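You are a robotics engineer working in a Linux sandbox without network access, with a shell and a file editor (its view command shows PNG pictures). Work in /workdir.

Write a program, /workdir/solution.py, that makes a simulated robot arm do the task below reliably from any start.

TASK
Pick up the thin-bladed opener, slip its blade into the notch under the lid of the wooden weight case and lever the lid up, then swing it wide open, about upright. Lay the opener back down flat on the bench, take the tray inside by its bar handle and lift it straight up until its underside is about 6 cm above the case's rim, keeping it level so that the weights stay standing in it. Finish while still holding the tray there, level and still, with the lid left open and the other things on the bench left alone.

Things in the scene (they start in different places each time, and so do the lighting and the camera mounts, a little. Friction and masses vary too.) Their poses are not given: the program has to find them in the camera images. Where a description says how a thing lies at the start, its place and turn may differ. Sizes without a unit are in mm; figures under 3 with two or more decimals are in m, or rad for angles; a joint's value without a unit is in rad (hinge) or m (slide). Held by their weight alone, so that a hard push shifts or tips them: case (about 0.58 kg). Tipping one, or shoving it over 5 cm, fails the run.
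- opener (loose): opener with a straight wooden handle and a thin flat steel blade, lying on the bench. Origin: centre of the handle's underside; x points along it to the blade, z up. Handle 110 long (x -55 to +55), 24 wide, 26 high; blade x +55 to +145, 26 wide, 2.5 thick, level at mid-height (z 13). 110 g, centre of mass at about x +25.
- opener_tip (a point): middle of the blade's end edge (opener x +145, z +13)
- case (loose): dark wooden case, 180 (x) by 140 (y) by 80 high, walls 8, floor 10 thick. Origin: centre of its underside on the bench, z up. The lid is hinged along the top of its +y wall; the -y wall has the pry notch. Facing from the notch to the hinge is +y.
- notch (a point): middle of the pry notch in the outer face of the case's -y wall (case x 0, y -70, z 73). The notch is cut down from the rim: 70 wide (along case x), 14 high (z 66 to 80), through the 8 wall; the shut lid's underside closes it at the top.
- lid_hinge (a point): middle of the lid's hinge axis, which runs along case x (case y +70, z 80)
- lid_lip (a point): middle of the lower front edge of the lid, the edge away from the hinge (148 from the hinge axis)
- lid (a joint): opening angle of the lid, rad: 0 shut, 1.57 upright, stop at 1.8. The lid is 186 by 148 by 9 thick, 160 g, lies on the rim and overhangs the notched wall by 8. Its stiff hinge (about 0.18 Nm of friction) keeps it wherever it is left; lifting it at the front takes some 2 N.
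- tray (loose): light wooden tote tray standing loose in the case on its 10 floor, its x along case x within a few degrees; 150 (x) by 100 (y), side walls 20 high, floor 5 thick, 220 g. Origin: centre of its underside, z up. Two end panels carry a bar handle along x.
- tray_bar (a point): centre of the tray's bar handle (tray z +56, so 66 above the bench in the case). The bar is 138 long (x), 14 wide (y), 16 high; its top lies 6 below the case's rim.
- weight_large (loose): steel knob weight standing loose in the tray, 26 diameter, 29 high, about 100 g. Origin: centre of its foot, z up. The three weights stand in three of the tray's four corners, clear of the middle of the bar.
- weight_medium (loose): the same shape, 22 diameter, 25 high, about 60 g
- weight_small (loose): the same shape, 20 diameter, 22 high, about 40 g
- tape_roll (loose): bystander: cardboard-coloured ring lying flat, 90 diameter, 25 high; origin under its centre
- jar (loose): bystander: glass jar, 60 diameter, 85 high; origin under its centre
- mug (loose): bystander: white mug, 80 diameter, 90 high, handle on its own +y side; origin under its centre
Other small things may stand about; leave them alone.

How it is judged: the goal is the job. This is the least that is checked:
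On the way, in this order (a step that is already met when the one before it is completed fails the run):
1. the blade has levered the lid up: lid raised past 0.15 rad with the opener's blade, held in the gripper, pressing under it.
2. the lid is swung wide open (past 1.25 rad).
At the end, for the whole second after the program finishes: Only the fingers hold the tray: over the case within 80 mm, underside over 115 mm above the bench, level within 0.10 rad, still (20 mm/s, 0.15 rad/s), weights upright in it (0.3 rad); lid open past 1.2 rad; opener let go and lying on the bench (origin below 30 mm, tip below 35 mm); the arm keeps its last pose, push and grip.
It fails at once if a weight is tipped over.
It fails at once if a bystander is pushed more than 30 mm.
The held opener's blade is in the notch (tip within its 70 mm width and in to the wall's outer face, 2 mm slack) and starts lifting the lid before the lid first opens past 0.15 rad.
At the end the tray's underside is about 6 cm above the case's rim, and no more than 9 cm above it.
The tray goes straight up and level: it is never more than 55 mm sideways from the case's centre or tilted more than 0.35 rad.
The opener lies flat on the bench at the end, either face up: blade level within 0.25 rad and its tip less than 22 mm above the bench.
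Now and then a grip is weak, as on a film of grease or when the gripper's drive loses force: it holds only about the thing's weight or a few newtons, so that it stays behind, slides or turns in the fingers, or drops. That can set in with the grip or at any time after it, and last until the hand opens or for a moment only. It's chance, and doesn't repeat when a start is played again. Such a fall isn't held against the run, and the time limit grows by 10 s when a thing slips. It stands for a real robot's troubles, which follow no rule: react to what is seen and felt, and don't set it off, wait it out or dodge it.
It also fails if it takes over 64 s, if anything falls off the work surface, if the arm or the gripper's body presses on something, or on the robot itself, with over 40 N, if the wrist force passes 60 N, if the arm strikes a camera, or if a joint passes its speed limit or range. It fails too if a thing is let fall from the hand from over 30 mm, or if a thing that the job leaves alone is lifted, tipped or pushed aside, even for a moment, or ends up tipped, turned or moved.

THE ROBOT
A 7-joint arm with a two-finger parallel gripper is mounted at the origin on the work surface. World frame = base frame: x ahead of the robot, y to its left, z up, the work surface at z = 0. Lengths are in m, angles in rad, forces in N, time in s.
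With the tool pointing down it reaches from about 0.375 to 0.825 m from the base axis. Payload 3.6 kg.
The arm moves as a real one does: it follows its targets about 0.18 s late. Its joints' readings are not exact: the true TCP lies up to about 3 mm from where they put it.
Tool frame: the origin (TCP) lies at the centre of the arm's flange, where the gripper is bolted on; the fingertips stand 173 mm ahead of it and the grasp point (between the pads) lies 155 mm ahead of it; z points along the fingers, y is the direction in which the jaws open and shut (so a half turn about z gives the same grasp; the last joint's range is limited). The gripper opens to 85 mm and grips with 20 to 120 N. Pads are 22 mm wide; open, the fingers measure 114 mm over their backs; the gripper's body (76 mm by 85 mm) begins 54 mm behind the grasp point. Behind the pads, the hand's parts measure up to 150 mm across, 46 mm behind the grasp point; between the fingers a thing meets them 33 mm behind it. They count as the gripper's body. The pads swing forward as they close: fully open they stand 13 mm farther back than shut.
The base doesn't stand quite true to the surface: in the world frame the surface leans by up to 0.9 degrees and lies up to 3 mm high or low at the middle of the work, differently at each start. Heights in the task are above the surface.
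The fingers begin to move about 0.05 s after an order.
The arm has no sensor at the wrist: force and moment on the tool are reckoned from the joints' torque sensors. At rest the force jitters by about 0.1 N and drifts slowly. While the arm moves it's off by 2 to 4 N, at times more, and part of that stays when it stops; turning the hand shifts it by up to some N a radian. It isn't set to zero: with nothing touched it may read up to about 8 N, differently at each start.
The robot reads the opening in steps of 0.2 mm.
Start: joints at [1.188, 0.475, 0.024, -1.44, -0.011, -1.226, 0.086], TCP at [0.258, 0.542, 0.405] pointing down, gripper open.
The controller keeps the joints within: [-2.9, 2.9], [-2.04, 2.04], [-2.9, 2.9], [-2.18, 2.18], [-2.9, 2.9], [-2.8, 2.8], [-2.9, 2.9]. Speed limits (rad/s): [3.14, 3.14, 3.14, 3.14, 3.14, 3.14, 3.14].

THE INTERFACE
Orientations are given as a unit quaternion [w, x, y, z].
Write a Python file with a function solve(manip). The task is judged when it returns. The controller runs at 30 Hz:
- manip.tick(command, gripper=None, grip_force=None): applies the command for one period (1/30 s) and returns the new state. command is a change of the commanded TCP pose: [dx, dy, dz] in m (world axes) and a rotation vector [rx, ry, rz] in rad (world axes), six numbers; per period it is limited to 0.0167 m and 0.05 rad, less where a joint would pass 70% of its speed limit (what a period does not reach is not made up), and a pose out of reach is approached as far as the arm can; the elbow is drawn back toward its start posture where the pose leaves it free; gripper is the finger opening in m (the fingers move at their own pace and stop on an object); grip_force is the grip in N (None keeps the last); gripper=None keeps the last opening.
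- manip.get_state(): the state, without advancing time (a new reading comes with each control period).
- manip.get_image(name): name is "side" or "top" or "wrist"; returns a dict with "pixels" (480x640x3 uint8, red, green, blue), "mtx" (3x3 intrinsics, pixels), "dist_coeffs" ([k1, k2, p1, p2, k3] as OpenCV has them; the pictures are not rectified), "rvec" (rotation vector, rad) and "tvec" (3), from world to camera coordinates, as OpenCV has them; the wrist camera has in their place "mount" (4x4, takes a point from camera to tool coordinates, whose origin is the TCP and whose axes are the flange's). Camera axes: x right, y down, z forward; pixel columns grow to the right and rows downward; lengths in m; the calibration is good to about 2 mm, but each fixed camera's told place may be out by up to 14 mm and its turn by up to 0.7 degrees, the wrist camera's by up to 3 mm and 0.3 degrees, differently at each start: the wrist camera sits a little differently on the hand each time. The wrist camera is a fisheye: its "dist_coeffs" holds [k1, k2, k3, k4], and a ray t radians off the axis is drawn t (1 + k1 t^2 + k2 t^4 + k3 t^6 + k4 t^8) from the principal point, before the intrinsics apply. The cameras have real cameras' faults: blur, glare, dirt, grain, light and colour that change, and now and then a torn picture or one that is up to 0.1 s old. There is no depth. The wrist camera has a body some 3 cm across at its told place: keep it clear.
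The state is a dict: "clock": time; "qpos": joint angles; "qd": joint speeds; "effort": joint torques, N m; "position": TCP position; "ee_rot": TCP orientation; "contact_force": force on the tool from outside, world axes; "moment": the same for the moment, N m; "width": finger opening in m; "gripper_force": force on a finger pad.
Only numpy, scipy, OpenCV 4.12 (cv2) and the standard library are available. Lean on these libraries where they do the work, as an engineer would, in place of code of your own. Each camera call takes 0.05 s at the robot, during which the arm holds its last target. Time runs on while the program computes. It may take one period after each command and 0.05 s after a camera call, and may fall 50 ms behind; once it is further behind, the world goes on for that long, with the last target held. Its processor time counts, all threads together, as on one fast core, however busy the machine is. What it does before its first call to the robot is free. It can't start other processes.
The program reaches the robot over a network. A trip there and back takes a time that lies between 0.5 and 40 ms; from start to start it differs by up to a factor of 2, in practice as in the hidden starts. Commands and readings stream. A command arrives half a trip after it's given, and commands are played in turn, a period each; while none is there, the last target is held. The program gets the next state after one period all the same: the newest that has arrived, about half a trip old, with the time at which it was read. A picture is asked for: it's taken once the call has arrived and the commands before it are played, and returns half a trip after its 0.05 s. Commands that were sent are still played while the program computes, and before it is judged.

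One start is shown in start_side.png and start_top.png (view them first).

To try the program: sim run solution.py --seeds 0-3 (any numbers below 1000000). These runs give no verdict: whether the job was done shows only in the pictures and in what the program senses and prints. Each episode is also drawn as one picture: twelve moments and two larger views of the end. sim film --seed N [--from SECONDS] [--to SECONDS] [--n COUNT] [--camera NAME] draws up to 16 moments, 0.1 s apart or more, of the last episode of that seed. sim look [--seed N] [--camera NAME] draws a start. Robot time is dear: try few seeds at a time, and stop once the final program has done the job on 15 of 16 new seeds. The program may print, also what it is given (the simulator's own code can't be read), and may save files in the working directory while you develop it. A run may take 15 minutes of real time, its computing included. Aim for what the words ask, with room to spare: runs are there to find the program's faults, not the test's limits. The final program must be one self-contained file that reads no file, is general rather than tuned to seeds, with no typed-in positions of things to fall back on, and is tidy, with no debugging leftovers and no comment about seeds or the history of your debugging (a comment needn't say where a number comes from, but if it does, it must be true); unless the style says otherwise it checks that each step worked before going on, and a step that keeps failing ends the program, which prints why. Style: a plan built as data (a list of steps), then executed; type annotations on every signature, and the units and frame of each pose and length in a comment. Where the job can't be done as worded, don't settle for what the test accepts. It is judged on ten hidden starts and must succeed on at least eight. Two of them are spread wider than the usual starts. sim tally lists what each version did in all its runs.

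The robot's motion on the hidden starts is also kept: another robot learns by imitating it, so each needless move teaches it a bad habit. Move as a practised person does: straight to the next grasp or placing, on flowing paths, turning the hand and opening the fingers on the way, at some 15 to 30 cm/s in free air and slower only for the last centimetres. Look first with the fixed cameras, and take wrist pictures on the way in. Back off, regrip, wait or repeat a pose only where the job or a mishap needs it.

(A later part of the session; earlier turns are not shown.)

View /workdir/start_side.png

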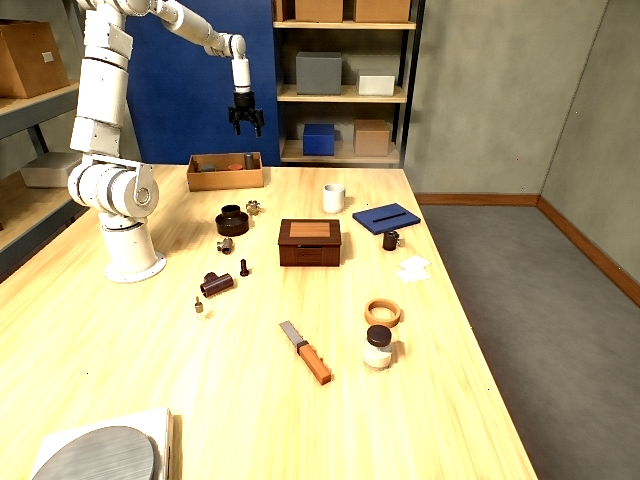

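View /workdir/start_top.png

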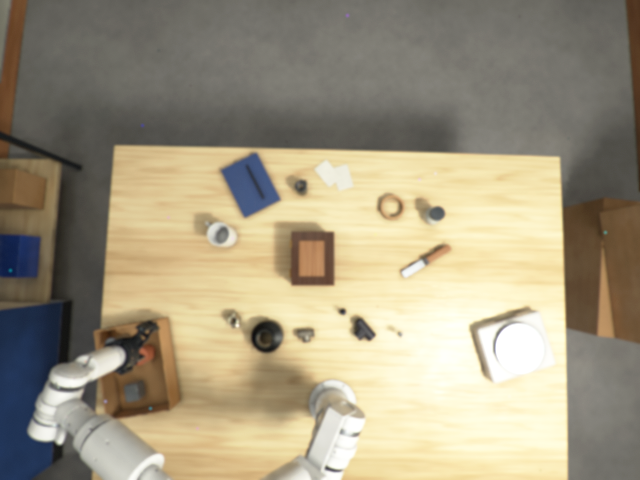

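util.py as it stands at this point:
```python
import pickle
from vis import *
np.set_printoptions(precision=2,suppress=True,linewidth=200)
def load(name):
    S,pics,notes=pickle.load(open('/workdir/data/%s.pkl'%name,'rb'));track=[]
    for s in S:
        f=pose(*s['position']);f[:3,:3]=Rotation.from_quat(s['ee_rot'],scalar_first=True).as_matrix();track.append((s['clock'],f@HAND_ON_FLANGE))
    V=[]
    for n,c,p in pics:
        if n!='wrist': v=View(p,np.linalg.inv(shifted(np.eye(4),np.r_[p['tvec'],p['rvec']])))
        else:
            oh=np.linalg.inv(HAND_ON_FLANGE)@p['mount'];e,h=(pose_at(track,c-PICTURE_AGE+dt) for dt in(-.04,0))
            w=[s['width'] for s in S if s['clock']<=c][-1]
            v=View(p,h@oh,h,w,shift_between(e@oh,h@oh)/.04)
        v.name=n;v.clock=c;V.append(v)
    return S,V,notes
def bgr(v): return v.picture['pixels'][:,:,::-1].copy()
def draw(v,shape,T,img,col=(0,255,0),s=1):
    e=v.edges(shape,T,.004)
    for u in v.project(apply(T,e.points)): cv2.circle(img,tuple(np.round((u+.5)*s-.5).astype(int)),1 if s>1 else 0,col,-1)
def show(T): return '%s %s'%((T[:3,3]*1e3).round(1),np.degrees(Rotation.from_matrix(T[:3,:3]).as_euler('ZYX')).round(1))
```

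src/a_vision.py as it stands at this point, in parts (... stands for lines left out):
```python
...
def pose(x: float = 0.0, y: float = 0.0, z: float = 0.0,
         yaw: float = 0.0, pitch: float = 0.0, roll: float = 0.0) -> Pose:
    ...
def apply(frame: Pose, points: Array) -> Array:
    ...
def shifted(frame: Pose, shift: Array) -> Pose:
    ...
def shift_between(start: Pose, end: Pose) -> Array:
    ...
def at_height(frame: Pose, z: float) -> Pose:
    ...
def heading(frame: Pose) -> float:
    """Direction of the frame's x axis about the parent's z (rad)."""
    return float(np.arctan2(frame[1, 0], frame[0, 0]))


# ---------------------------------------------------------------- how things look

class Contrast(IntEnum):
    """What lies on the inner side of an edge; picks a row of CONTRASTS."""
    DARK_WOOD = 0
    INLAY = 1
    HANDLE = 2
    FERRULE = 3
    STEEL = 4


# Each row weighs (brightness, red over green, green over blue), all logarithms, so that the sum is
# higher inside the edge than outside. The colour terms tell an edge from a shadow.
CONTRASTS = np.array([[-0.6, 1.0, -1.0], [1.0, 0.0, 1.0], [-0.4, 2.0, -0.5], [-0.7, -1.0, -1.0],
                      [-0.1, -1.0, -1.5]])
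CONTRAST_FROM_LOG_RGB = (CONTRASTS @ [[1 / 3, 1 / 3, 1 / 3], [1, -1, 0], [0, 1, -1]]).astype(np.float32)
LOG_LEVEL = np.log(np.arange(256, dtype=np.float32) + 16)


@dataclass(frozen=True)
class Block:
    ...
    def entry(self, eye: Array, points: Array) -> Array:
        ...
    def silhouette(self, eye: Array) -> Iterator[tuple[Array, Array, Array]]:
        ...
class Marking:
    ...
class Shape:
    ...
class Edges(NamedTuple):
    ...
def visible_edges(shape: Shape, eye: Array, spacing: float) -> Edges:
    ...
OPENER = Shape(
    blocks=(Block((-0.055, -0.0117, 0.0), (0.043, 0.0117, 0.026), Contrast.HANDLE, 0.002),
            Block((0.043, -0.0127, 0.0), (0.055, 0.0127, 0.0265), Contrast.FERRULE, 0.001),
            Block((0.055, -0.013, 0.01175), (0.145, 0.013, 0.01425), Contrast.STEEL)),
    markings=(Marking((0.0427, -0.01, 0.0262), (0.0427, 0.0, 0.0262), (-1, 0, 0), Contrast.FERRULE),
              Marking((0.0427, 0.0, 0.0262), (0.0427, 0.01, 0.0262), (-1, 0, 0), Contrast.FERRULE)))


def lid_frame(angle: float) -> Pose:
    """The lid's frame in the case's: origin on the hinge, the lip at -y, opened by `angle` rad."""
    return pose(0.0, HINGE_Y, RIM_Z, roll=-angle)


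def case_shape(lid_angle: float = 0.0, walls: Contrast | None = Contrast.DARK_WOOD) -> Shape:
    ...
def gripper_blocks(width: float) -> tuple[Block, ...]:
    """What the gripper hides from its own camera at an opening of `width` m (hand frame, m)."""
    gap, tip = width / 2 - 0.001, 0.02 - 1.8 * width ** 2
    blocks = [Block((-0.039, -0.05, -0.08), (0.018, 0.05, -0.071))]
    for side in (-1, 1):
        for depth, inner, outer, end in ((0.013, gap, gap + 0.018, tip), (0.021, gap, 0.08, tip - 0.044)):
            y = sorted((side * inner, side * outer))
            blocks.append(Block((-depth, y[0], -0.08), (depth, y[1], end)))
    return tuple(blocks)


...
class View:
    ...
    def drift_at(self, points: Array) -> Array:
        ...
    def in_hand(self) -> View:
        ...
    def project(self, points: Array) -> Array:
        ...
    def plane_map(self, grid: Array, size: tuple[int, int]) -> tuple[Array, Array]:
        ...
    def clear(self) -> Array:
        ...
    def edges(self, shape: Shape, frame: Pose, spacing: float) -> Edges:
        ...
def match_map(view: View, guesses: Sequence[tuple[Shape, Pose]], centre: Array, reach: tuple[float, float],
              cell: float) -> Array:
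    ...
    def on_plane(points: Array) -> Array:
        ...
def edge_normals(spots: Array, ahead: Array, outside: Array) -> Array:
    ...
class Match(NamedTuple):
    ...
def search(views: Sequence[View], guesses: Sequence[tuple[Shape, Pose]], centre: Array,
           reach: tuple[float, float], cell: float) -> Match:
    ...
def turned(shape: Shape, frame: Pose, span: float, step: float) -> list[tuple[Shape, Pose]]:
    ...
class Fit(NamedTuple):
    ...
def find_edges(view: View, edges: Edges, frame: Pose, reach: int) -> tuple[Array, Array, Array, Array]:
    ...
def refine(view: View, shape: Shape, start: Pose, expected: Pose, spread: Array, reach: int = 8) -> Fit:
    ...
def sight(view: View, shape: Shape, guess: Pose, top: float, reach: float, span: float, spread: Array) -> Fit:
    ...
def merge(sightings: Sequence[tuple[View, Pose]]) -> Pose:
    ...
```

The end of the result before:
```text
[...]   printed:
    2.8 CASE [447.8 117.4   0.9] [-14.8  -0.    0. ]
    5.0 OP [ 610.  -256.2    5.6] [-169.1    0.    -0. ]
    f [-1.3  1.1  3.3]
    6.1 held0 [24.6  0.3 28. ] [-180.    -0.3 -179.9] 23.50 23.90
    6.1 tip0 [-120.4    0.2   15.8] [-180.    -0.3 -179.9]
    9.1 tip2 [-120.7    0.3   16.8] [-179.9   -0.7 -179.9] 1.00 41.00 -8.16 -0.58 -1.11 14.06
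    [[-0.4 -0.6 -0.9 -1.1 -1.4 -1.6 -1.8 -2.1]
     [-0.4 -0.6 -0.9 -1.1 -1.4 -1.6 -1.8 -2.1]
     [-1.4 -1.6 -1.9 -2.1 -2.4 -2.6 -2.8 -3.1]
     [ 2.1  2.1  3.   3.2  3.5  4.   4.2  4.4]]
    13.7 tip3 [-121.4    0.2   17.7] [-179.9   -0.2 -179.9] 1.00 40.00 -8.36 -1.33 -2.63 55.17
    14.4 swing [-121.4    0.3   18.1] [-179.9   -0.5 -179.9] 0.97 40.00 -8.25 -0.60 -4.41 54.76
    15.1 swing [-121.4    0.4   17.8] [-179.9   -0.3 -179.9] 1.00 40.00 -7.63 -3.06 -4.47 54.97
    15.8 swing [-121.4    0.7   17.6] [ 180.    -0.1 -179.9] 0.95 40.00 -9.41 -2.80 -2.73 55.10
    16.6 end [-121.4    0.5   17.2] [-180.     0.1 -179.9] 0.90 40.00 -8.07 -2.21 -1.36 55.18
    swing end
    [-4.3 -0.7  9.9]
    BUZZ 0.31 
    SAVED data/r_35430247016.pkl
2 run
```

```bash
cd /workdir; python3 - <<'E'
from util import *
S,V,n=load('t2_23')
print(' '.join('%.2f:%.0f/%.1f'%(x['clock'],x['gripper_force'],x['width']*1e3) for x in S[::2] if 6<x['clock']<12))
for name in('t1_20','t1_21','t2_22','t2_23'):
    S,V,n=load(name);case,op,held=n[1];t0=[v.clock for v in V if v.name=='wrist'][4];o=[]
    for s in S:
        if t0-.5<s['clock']<t0+1.7:
            f=pose(*s['position']);f[:3,:3]=Rotation.from_quat(s['ee_rot'],scalar_first=True).as_matrix()
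            o.append(np.r_[(np.linalg.inv(case)@f@HAND_ON_FLANGE@held@[.145,0,.013,1])[:3]*1e3,case[:3,1]@s['contact_force']])
    print(name);print(np.array(o)[::3].T.round(1))
o=[]
for name in('t1_20','t1_21','t2_23'):
    S,V,n=load(name);W=[v for v in V if v.name=='wrist'];r=[]
    for v in(W[-3],W[-2],W[-1]):
        im=bgr(v);im[v.clear==0]+=np.uint8([40,0,0]);r.append(im)
    o.append(np.hstack(r))
cv2.imwrite('pics/a.png',np.vstack(o))
E
```

View /workdir/pics/a.png

```text
6.06:24/23.5 6.12:22/23.5 6.19:23/23.5 6.26:23/23.5 6.33:21/23.5 6.39:21/23.5 6.46:21/23.5 6.53:21/23.5 6.59:55/22.6 6.66:55/22.6 6.72:55/22.6 6.79:55/22.6 6.86:55/22.6 6.92:55/22.6 6.99:55/22.6 7.06:55/22.6 7.12:55/22.6 7.19:55/22.6 7.26:55/22.6 7.33:55/22.6 7.39:55/22.6 7.46:55/22.6 7.53:55/22.6 7.59:55/22.6 7.66:55/22.6 7.72:55/22.6 7.79:55/22.6 7.86:55/22.6 7.92:55/22.6 7.99:55/22.6 8.06:55/22.6 8.12:55/22.6 8.19:55/22.6 8.26:20/23.5 8.32:15/23.7 8.39:14/23.7 8.46:14/23.7 8.53:14/23.7 8.59:14/23.7 8.66:14/23.7 8.72:14/23.7 8.79:14/23.7 8.86:14/23.7 8.93:14/23.7 8.99:14/23.7 9.06:14/23.7 9.18:14/23.7 9.24:14/23.7 9.31:14/23.7 9.38:14/23.7 9.44:14/23.7 9.51:14/23.7 9.57:14/23.7 9.64:14/23.7 9.71:14/23.7 9.78:14/23.7 9.84:14/23.7 9.91:14/23.7 9.97:14/23.7 10.04:14/23.7 10.11:14/23.7 10.18:14/23.7 10.24:14/23.7 10.31:14/23.7 10.38:14/23.7 10.44:14/23.7 10.51:14/23.7 10.57:14/23.7 10.64:14/23.7 10.71:14/23.7 10.78:14/23.7 10.84:14/23.7 10.91:14/23.7 10.97:14/23.7 11.04:14/23.7 11.11:14/23.7 11.18:14/23.7 11.24:14/23.7 11.31:14/23.7 11.38:14/23.7 11.44:14/23.7 11.51:14/23.7 11.57:14/23.7 11.64:14/23.7 11.71:14/23.7 11.78:14/23.7 11.84:14/23.7 11.91:14/23.7 11.97:14/23.7
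t1_20
[[ -16.7   -9.7   -5.    -2.6   -1.4   -1.5   -1.4   -1.    -0.9   -0.2   -0.8   -1.1   -1.2   -1.3   -1.4   -1.4   -1.5   -1.6   -1.7   -1.7   -1.7   -1.7]
 [-145.9 -120.7 -107.2 -100.3  -98.2  -98.   -99.5 -102.  -100.2  -95.7  -89.3  -82.7  -76.2  -69.9  -63.8  -58.5  -54.9  -53.1  -52.1  -52.1  -52.4  -52.7]
 [ 109.7  105.6   97.6   88.7   81.8   76.1   74.4   73.    71.7   70.5   70.2   70.6   70.9   71.1   71.1   71.    70.9   70.9   70.9   70.9   70.8   70.8]
 [  -6.    -2.2   -4.1   -5.    -6.4   -7.3   -5.7   -4.1   -6.4   -5.9   -5.8   -6.5   -4.8   -4.8   -5.4   -5.8   -4.8   -5.3   -4.8   -5.2   -5.4   -5. ]]
t1_21
[[  -4.1   -2.9   -2.    -1.3   -0.6   -0.1   -0.3   -0.4    0.4    0.6   -1.2   -2.2   -1.8   -1.6   -1.5   -1.7   -2.5   -3.4   -2.2   -1.     0.    -0.3]
 [-131.2 -114.1 -104.5  -99.5  -98.3  -97.6  -98.7  -99.2  -99.1  -97.6  -91.3  -84.7  -77.5  -70.8  -64.4  -58.6  -53.4  -49.6  -50.4  -51.1  -51.6  -52.5]
 [ 105.3  103.8   97.5   89.1   82.2   76.    74.3   73.    71.9   71.    69.9   69.5   70.3   70.9   71.2   71.4   71.5   71.5   71.9   72.3   72.6   72.3]
 [  -2.1    0.4   -1.3   -1.6   -0.1   -1.    -1.4   -1.3   -0.    -0.3   -0.9   -0.6   -0.2   -2.8    0.6   -0.2   -0.2    0.1    0.     0.7    0.1    0.3]]
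t2_22
[[ -32.8  -19.4  -10.2   -2.6    0.3    1.     1.     0.4   -0.4    0.     0.4    0.6    0.8    0.9    0.9    0.9    0.8    0.5    0.6    0.8    0.9    1. ]
 [-115.3 -106.7  -99.7  -99.4  -97.5  -97.5  -99.2 -100.7 -101.5  -96.3  -89.9  -83.   -76.3  -69.9  -63.8  -58.3  -53.4  -49.5  -50.   -51.4  -52.6  -53.8]
 [ 108.1  103.7   95.7   87.9   80.3   74.5   72.7   70.8   69.3   69.6   70.3   70.9   71.2   71.4   71.5   71.5   71.5   71.3   71.3   71.4   71.5   71.6]
 [   1.    -0.5    2.2   -1.7    2.1    0.1    1.1   -0.5   -2.4   -0.8    0.2   -0.4    0.4   -1.    -1.    -0.7    0.1   -1.3   -1.7    0.5   -0.7    1.4]]
t2_23
[[   0.8    0.3   -0.1   -0.2   -0.     0.2    0.3    0.3    0.2   -0.4   -1.5   -1.3   -0.7   -0.8   -0.9   -0.9   -1.1   -1.4   -1.5   -1.3   -1.1   -0.9]
 [-115.4 -106.9  -99.6  -97.5  -98.5 -100.9 -101.5 -101.2  -98.5  -93.9  -88.3  -82.   -75.8  -69.7  -63.7  -58.4  -54.7  -53.   -52.7  -53.1  -53.5  -53.4]
 [ 104.1  102.4   96.2   88.    80.6   74.7   73.3   72.6   72.1   71.5   71.1   71.3   71.4   71.5   71.5   71.5   71.5   71.3   71.    70.7   70.4   70.6]
 [  -1.6   -2.7   -2.    -3.4   -3.1   -2.3   -2.4   -3.4   -3.5   -5.3   -4.4   -3.7   -3.8   -1.8   -2.8   -2.4   -4.2   -2.4   -2.2   -3.    -2.7   -3.2]]
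```

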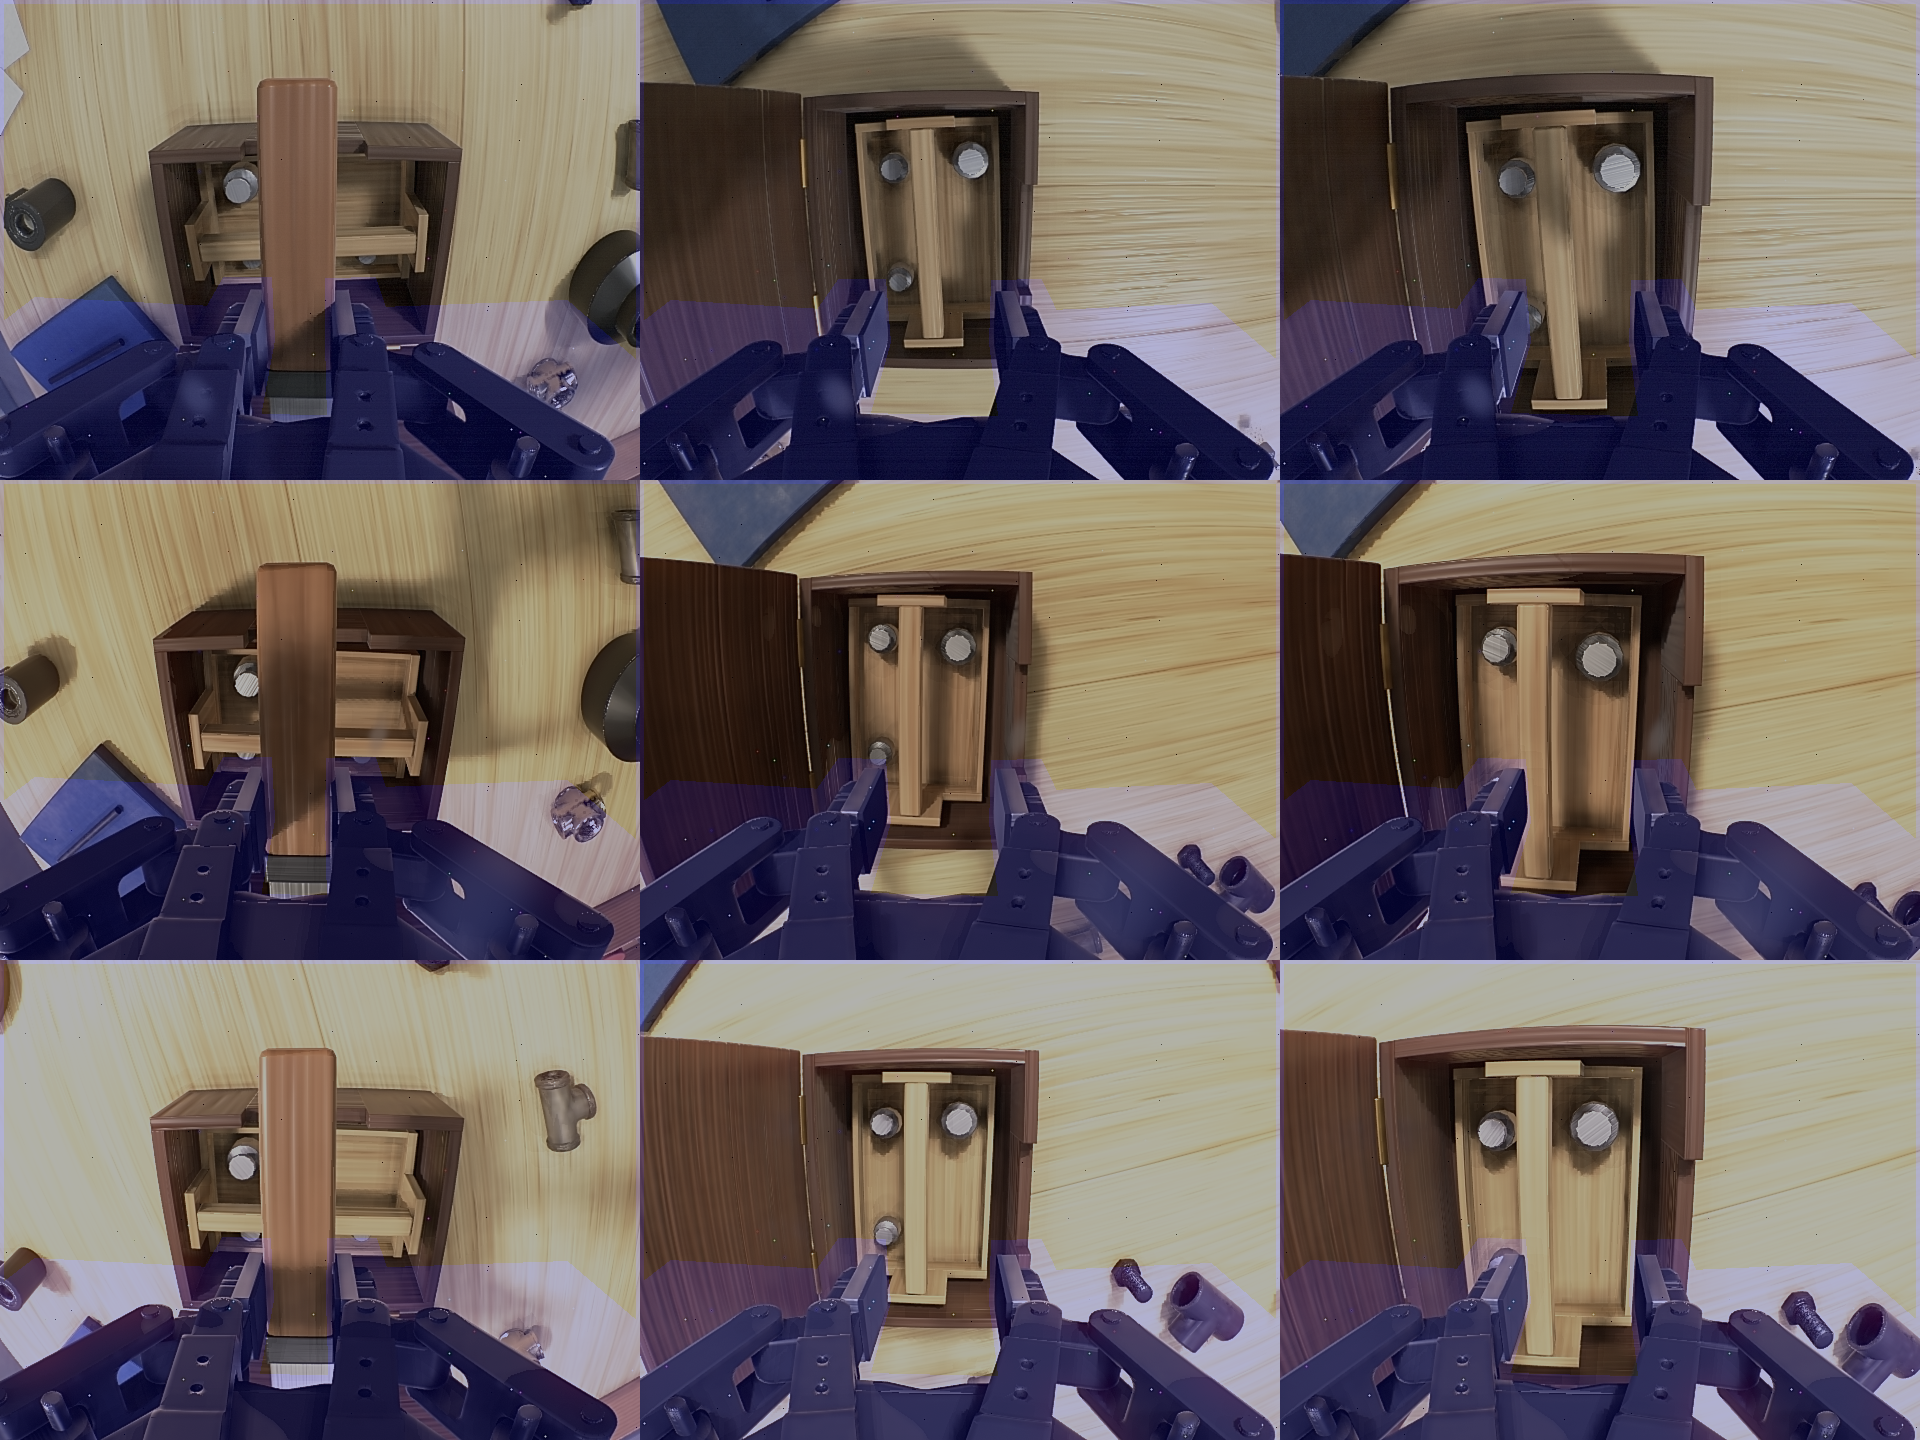

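```bash
cd /workdir; python3 - <<'E'
s=open('src/a_vision.py').read()
s=s.replace("    STEEL = 4\n","    STEEL = 4\n    LIGHT_WOOD = 5\n").replace("[-0.1, -1.0, -1.5]])","[-0.1, -1.0, -1.5], [1.0, -0.3, 0.5]])")
s=s.replace("def lid_frame(","""# Tray frame, m: the base, the two end panels, and the top edges of the bar.
TRAY = Shape(
    blocks=(Block((-0.075, -0.05, 0.0), (0.075, 0.05, 0.02), Contrast.LIGHT_WOOD),
            Block((-0.075, -0.022, 0.02), (-0.069, 0.022, 0.064), Contrast.LIGHT_WOOD),
            Block((0.069, -0.022, 0.02), (0.075, 0.022, 0.064), Contrast.LIGHT_WOOD)),
    markings=tuple(Marking((-0.067, side * 0.007, 0.0635), (0.067, side * 0.007, 0.0635), (0, side, 0),
                           Contrast.LIGHT_WOOD) for side in (-1, 1)))


def lid_frame(""")
s=s.replace("(0.018, 0.05, -0.071))]","(0.014, 0.05, -0.071))]")
open('src/a_vision.py','w').write(s)
E
cat src/0_head.py src/a_vision.py src/b_arm.py > vis.py; cat > t_tray.py <<'E'
from util import *
import time
o=[]
for name in('t1_20','t1_21','t2_22','t2_23'):
    S,V,n=load(name);W=[v for v in V if v.name=='wrist'];case,op,held=n[1];r=[]
    for k,v in enumerate(W[-3:]):
        g=case@pose(0,0,.01);t=time.process_time()
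        m=search([v],turned(TRAY,g,.12,.04),g[:3,3]+[0,0,.04],(.025,.025),.0025)
        shut=search([v],[(case_shape(),case)],case[:3,3]+[0,0,.089],(.04,.04),.0025).score
        f=refine(v,TRAY,m.frame,m.frame,np.array([.05,.05,.01,.003,.003,.3]));t1=time.process_time()
        A=np.arange(1.2,1.81,.05);l=search([v],[(case_shape(a),case) for a in A],case[:3,3]+[0,0,.08],(.015,.015),.0025)
        print(name,k,'%.2f shut %.2f'%(m.score,shut),show(np.linalg.inv(case)@f.frame),'%.2f %d'%f[1:],'lid %.2f %.2f'%(A[l.index],l.score),(l.frame-case)[:2,3]*1e3,'%.3f %.3f'%(t1-t,time.process_time()-t1))
        im=bgr(v);draw(v,TRAY,f.frame,im);r.append(cv2.resize(im[40:440,130:500],None,fx=1.3,fy=1.3))
    o.append(np.vstack(r))
cv2.imwrite('pics/a.png',np.hstack(o))
E
python3 t_tray.py
```

View /workdir/pics/a.png

```text
t1_20 0 0.23 shut 0.22 [ 1.4 -6.1 11.4] [ 2.5 -0.   0.1] 0.52 207 lid 1.20 0.29 [ 2.5 -2.5] 0.038 0.041
t1_20 1 0.53 shut 0.24 [-0.8 -7.4 11.5] [2.4 0.  0.4] 0.90 184 lid 1.80 0.33 [ 0.  -2.5] 0.034 0.024
t1_20 2 0.46 shut 0.23 [-0.2 -8.2 11.2] [2.2 0.  0.6] 0.82 171 lid 1.75 0.24 [ 0. -5.] 0.029 0.124
t1_21 0 0.33 shut 0.19 [-0.   5.  10.7] [-1.9  0.1  0.1] 0.64 185 lid 1.65 0.30 [0. 0.] 0.031 0.030
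t1_21 1 0.51 shut 0.30 [-0.1  4.  10.7] [-1.7  0.2 -0.3] 0.92 196 lid 1.60 0.42 [0. 0.] 0.028 0.019
t1_21 2 0.42 shut 0.23 [ 0.4  3.9 10.3] [-2.3  0.2 -0.4] 0.84 159 lid 1.45 0.31 [-2.5  0. ] 0.036 0.109
t2_22 0 0.29 shut 0.19 [ 0.7  6.9 11.1] [1.7 0.1 0. ] 0.58 175 lid 1.35 0.25 [ 0.  -2.5] 0.030 0.024
t2_22 1 0.48 shut 0.27 [-1.1  4.1 10.7] [ 1.3  0.1 -0.2] 0.93 191 lid 1.80 0.36 [0. 0.] 0.029 0.020
t2_22 2 0.44 shut 0.22 [-1.2  3.6 10.5] [ 1.2  0.2 -0.2] 0.91 161 lid 1.70 0.30 [0. 0.] 0.032 0.070
t2_23 0 0.35 shut 0.25 [ 4.4  4.2 12.9] [-1.4 -0.   0.1] 0.63 187 lid 1.20 0.29 [2.5 0. ] 0.030 0.029
t2_23 1 0.51 shut 0.31 [ 2.1  1.3 12.4] [-1.5  0.1 -0.1] 0.88 188 lid 1.80 0.38 [ 2.5 -2.5] 0.031 0.019
t2_23 2 0.45 shut 0.27 [ 2.7  0.9 12.2] [-1.5  0.  -0.2] 0.73 162 lid 1.80 0.28 [ 2.5 -2.5] 0.037 0.088
```

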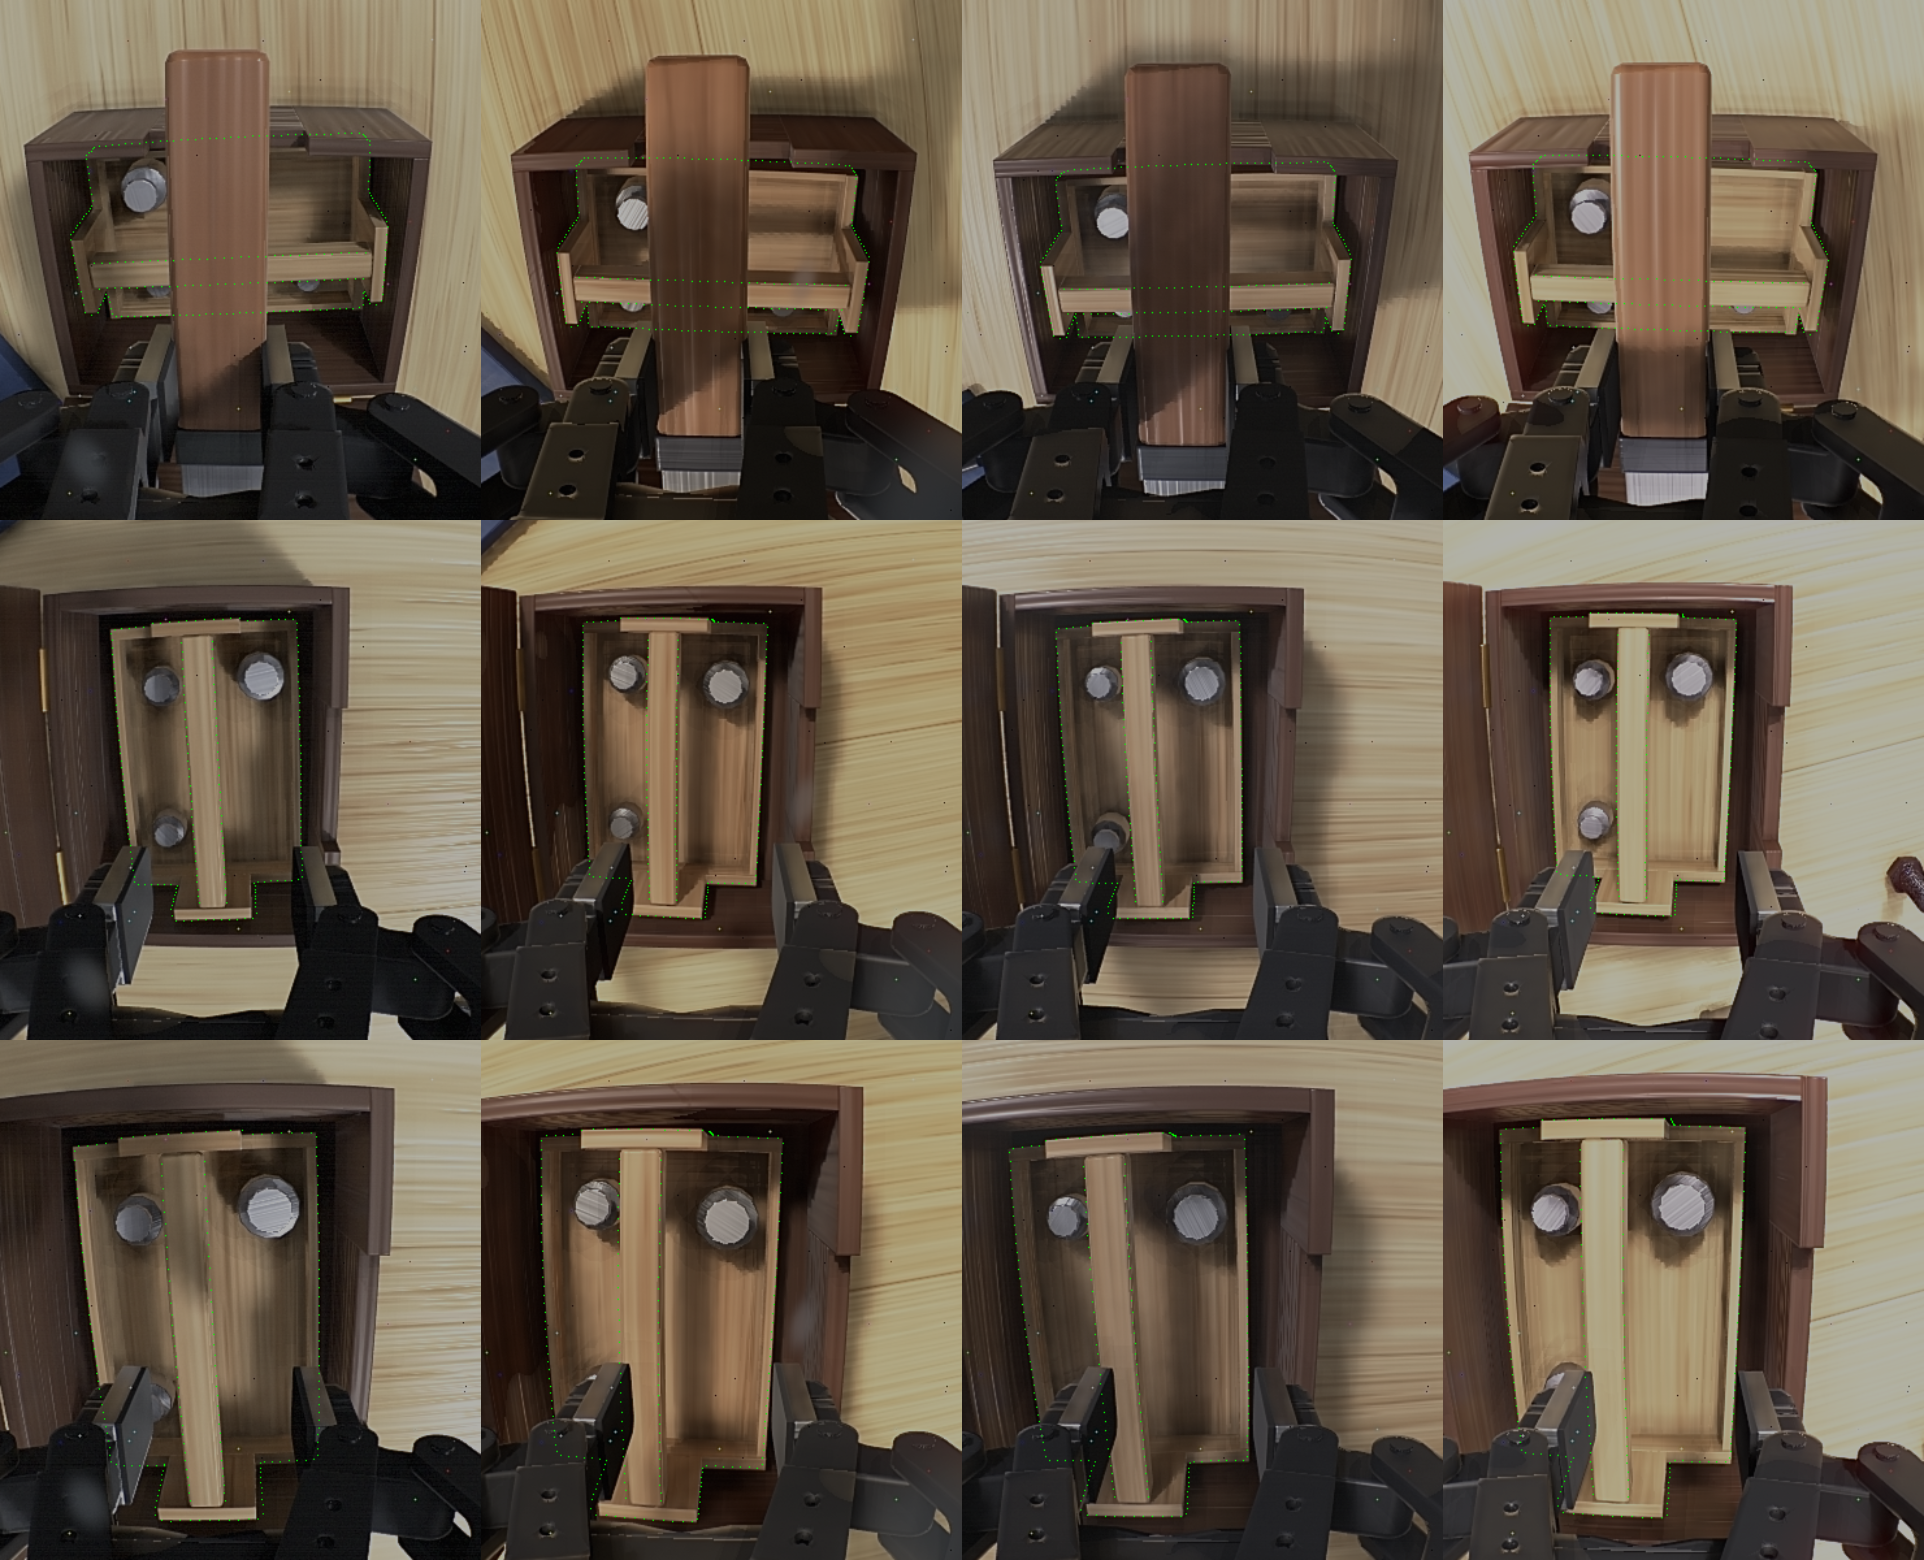

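```bash
cd /workdir; ls src; cat > t_lid.py <<'E'
from util import *
import time
o=[]
A=np.arange(0,1.81,.1)
for name in('t1_20','t1_21','t1_22','t2_22','t2_23'):
    S,V,n=load(name);case,op,held=n[1]
    for v in [v for v in V if v.name!='wrist']:
        t=time.process_time()
        M=match_map(v,[(case_shape(a),case) for a in A],case[:3,3]+[0,0,.08],(.03,.03),.005).max((1,2))
        print(name,v.name,'%.1f'%v.clock,'lid %.1f'%A[M.argmax()],(M*100).astype(int),'%.3f'%(time.process_time()-t))
    W=[v for v in V if v.name=='wrist'];r=[]
    for v in W[-2:]:
        g=case@pose(0,0,.01);f=sight(v,TRAY,g,.04,.025,.12,np.array([.05,.05,.01,.003,.003,.3]))
        c=.001;grid=f.frame[:3]@np.array([[c,0,-.068],[0,c,-.044],[0,0,.022],[0,0,1]]);mp=v.plane_map(grid,(137,89))
        p=cv2.remap(v.picture['pixels'],*mp,cv2.INTER_LINEAR);cl=cv2.remap(v.clear,*mp,cv2.INTER_NEAREST)>0
        L=LOG_LEVEL[p];grey=L[...,2]-L[...,0];m=(grey>np.median(grey)*.4)&cl
        print('  areas',[[int(q.sum()) for q in np.array_split(h,2,0)] for h in np.array_split(m,2,1)])
        r.append(np.hstack([p[:,:,::-1],np.dstack([m*255]*3).astype('u1')]))
    o.append(np.hstack(r))
cv2.imwrite('pics/a.png',cv2.resize(np.vstack(o),None,fx=2,fy=2))
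E
python3 t_lid.py
```

View /workdir/pics/a.png

```text
0_head.py
a_vision.py
b_arm.py
cal.py
rec.py
t1.py
t1_20 top 0.1 lid 0.0 [70 69 69 69 65 61 61 59 58 54 50 47 37 41 39 37 37 37 32] 0.018
t1_20 side 0.1 lid 0.0 [76 69 58 42 45 54 37 38 37 37 27 26 24 22 22 32 31 28 27] 0.017
t1_20 side 15.4 lid 0.2 [42 47 54 48 43 50 48 48 49 47 36 38 36 36 36 38 37 37 37] 0.016
t1_20 top 15.5 lid 1.7 [32 32 32 33 32 31 31 33 31 35 34 35 35 37 26 31 30 44 38] 0.013
t1_20 side 22.7 lid 0.2 [44 47 53 48 45 51 49 49 50 49 44 45 44 44 46 49 47 45 45] 0.016
  areas [[0, 278], [499, 316]]
  areas [[0, 103], [497, 309]]
t1_21 top 0.1 lid 0.1 [78 78 77 76 74 71 68 65 64 63 59 57 49 43 36 43 43 35 32] 0.017
t1_21 side 0.1 lid 0.0 [75 66 57 44 41 49 34 35 33 36 27 26 22 25 30 30 30 29 28] 0.019
t1_21 side 15.9 lid 0.9 [43 31 39 35 32 43 42 43 43 45 35 37 35 36 41 41 40 40 39] 0.018
t1_21 top 16.0 lid 1.7 [24 23 25 28 27 27 28 27 27 25 25 26 24 26 27 33 37 40 35] 0.018
t1_21 side 22.4 lid 0.5 [43 33 37 35 34 46 40 44 43 43 34 37 39 40 44 46 44 42 40] 0.018
  areas [[0, 185], [443, 273]]
  areas [[0, 1], [433, 274]]
t1_22 top 0.1 lid 0.0 [65 65 64 63 62 57 55 55 50 46 47 44 42 30 35 36 33 25 25] 0.016
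t1_22 side 0.1 lid 0.0 [76 74 70 70 61 50 50 38 34 35 30 26 28 27 26 26 27 26 26] 0.018
t1_22 side 16.5 lid 0.8 [47 47 41 46 51 47 48 50 52 51 35 38 37 38 38 39 39 39 39] 0.018
t1_22 top 16.6 lid 1.6 [15 15 16 16 16 14 18 18 15 11 12 12 10  9 20 22 24 22 18] 0.016
t1_22 side 22.8 lid 0.9 [44 44 39 44 50 45 46 48 48 51 33 38 42 36 40 41 43 42 43] 0.020
  areas [[0, 112], [519, 270]]
  areas [[0, 1], [510, 254]]
t2_22 top 0.1 lid 0.0 [65 64 64 63 62 58 56 55 51 46 48 44 42 30 35 37 32 25 24] 0.016
t2_22 side 0.1 lid 0.0 [76 74 71 70 62 49 50 38 33 35 30 26 27 27 26 26 27 27 26] 0.017
t2_22 side 16.6 lid 0.9 [46 46 41 47 51 46 48 49 51 52 35 40 37 38 38 39 40 40 39] 0.018
t2_22 top 16.7 lid 1.6 [17 17 17 17 16 15 19 21 18 12 13 13 11 10 20 23 26 24 21] 0.016
t2_22 side 23.0 lid 0.4 [43 44 39 44 50 44 46 48 49 50 32 38 42 36 38 40 41 43 42] 0.018
  areas [[0, 117], [516, 268]]
  areas [[0, 1], [497, 261]]
t2_23 top 0.1 lid 0.0 [77 77 76 76 74 70 66 66 64 60 57 55 49 39 43 42 36 29 28] 0.018
t2_23 side 0.1 lid 0.0 [81 73 66 53 37 55 46 28 32 33 33 26 26 26 28 27 27 25 25] 0.019
t2_23 side 16.7 lid 0.5 [47 43 48 42 39 51 50 43 45 45 47 40 45 43 43 43 45 45 45] 0.019
t2_23 top 16.8 lid 0.1 [36 36 32 30 30 31 32 33 34 32 31 31 26 23 24 32 33 33 29] 0.017
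t2_23 side 23.5 lid 0.6 [41 36 43 44 41 50 52 42 46 48 49 37 41 38 43 41 45 44 43] 0.018
  areas [[0, 233], [459, 291]]
  areas [[0, 0], [452, 286]]
```

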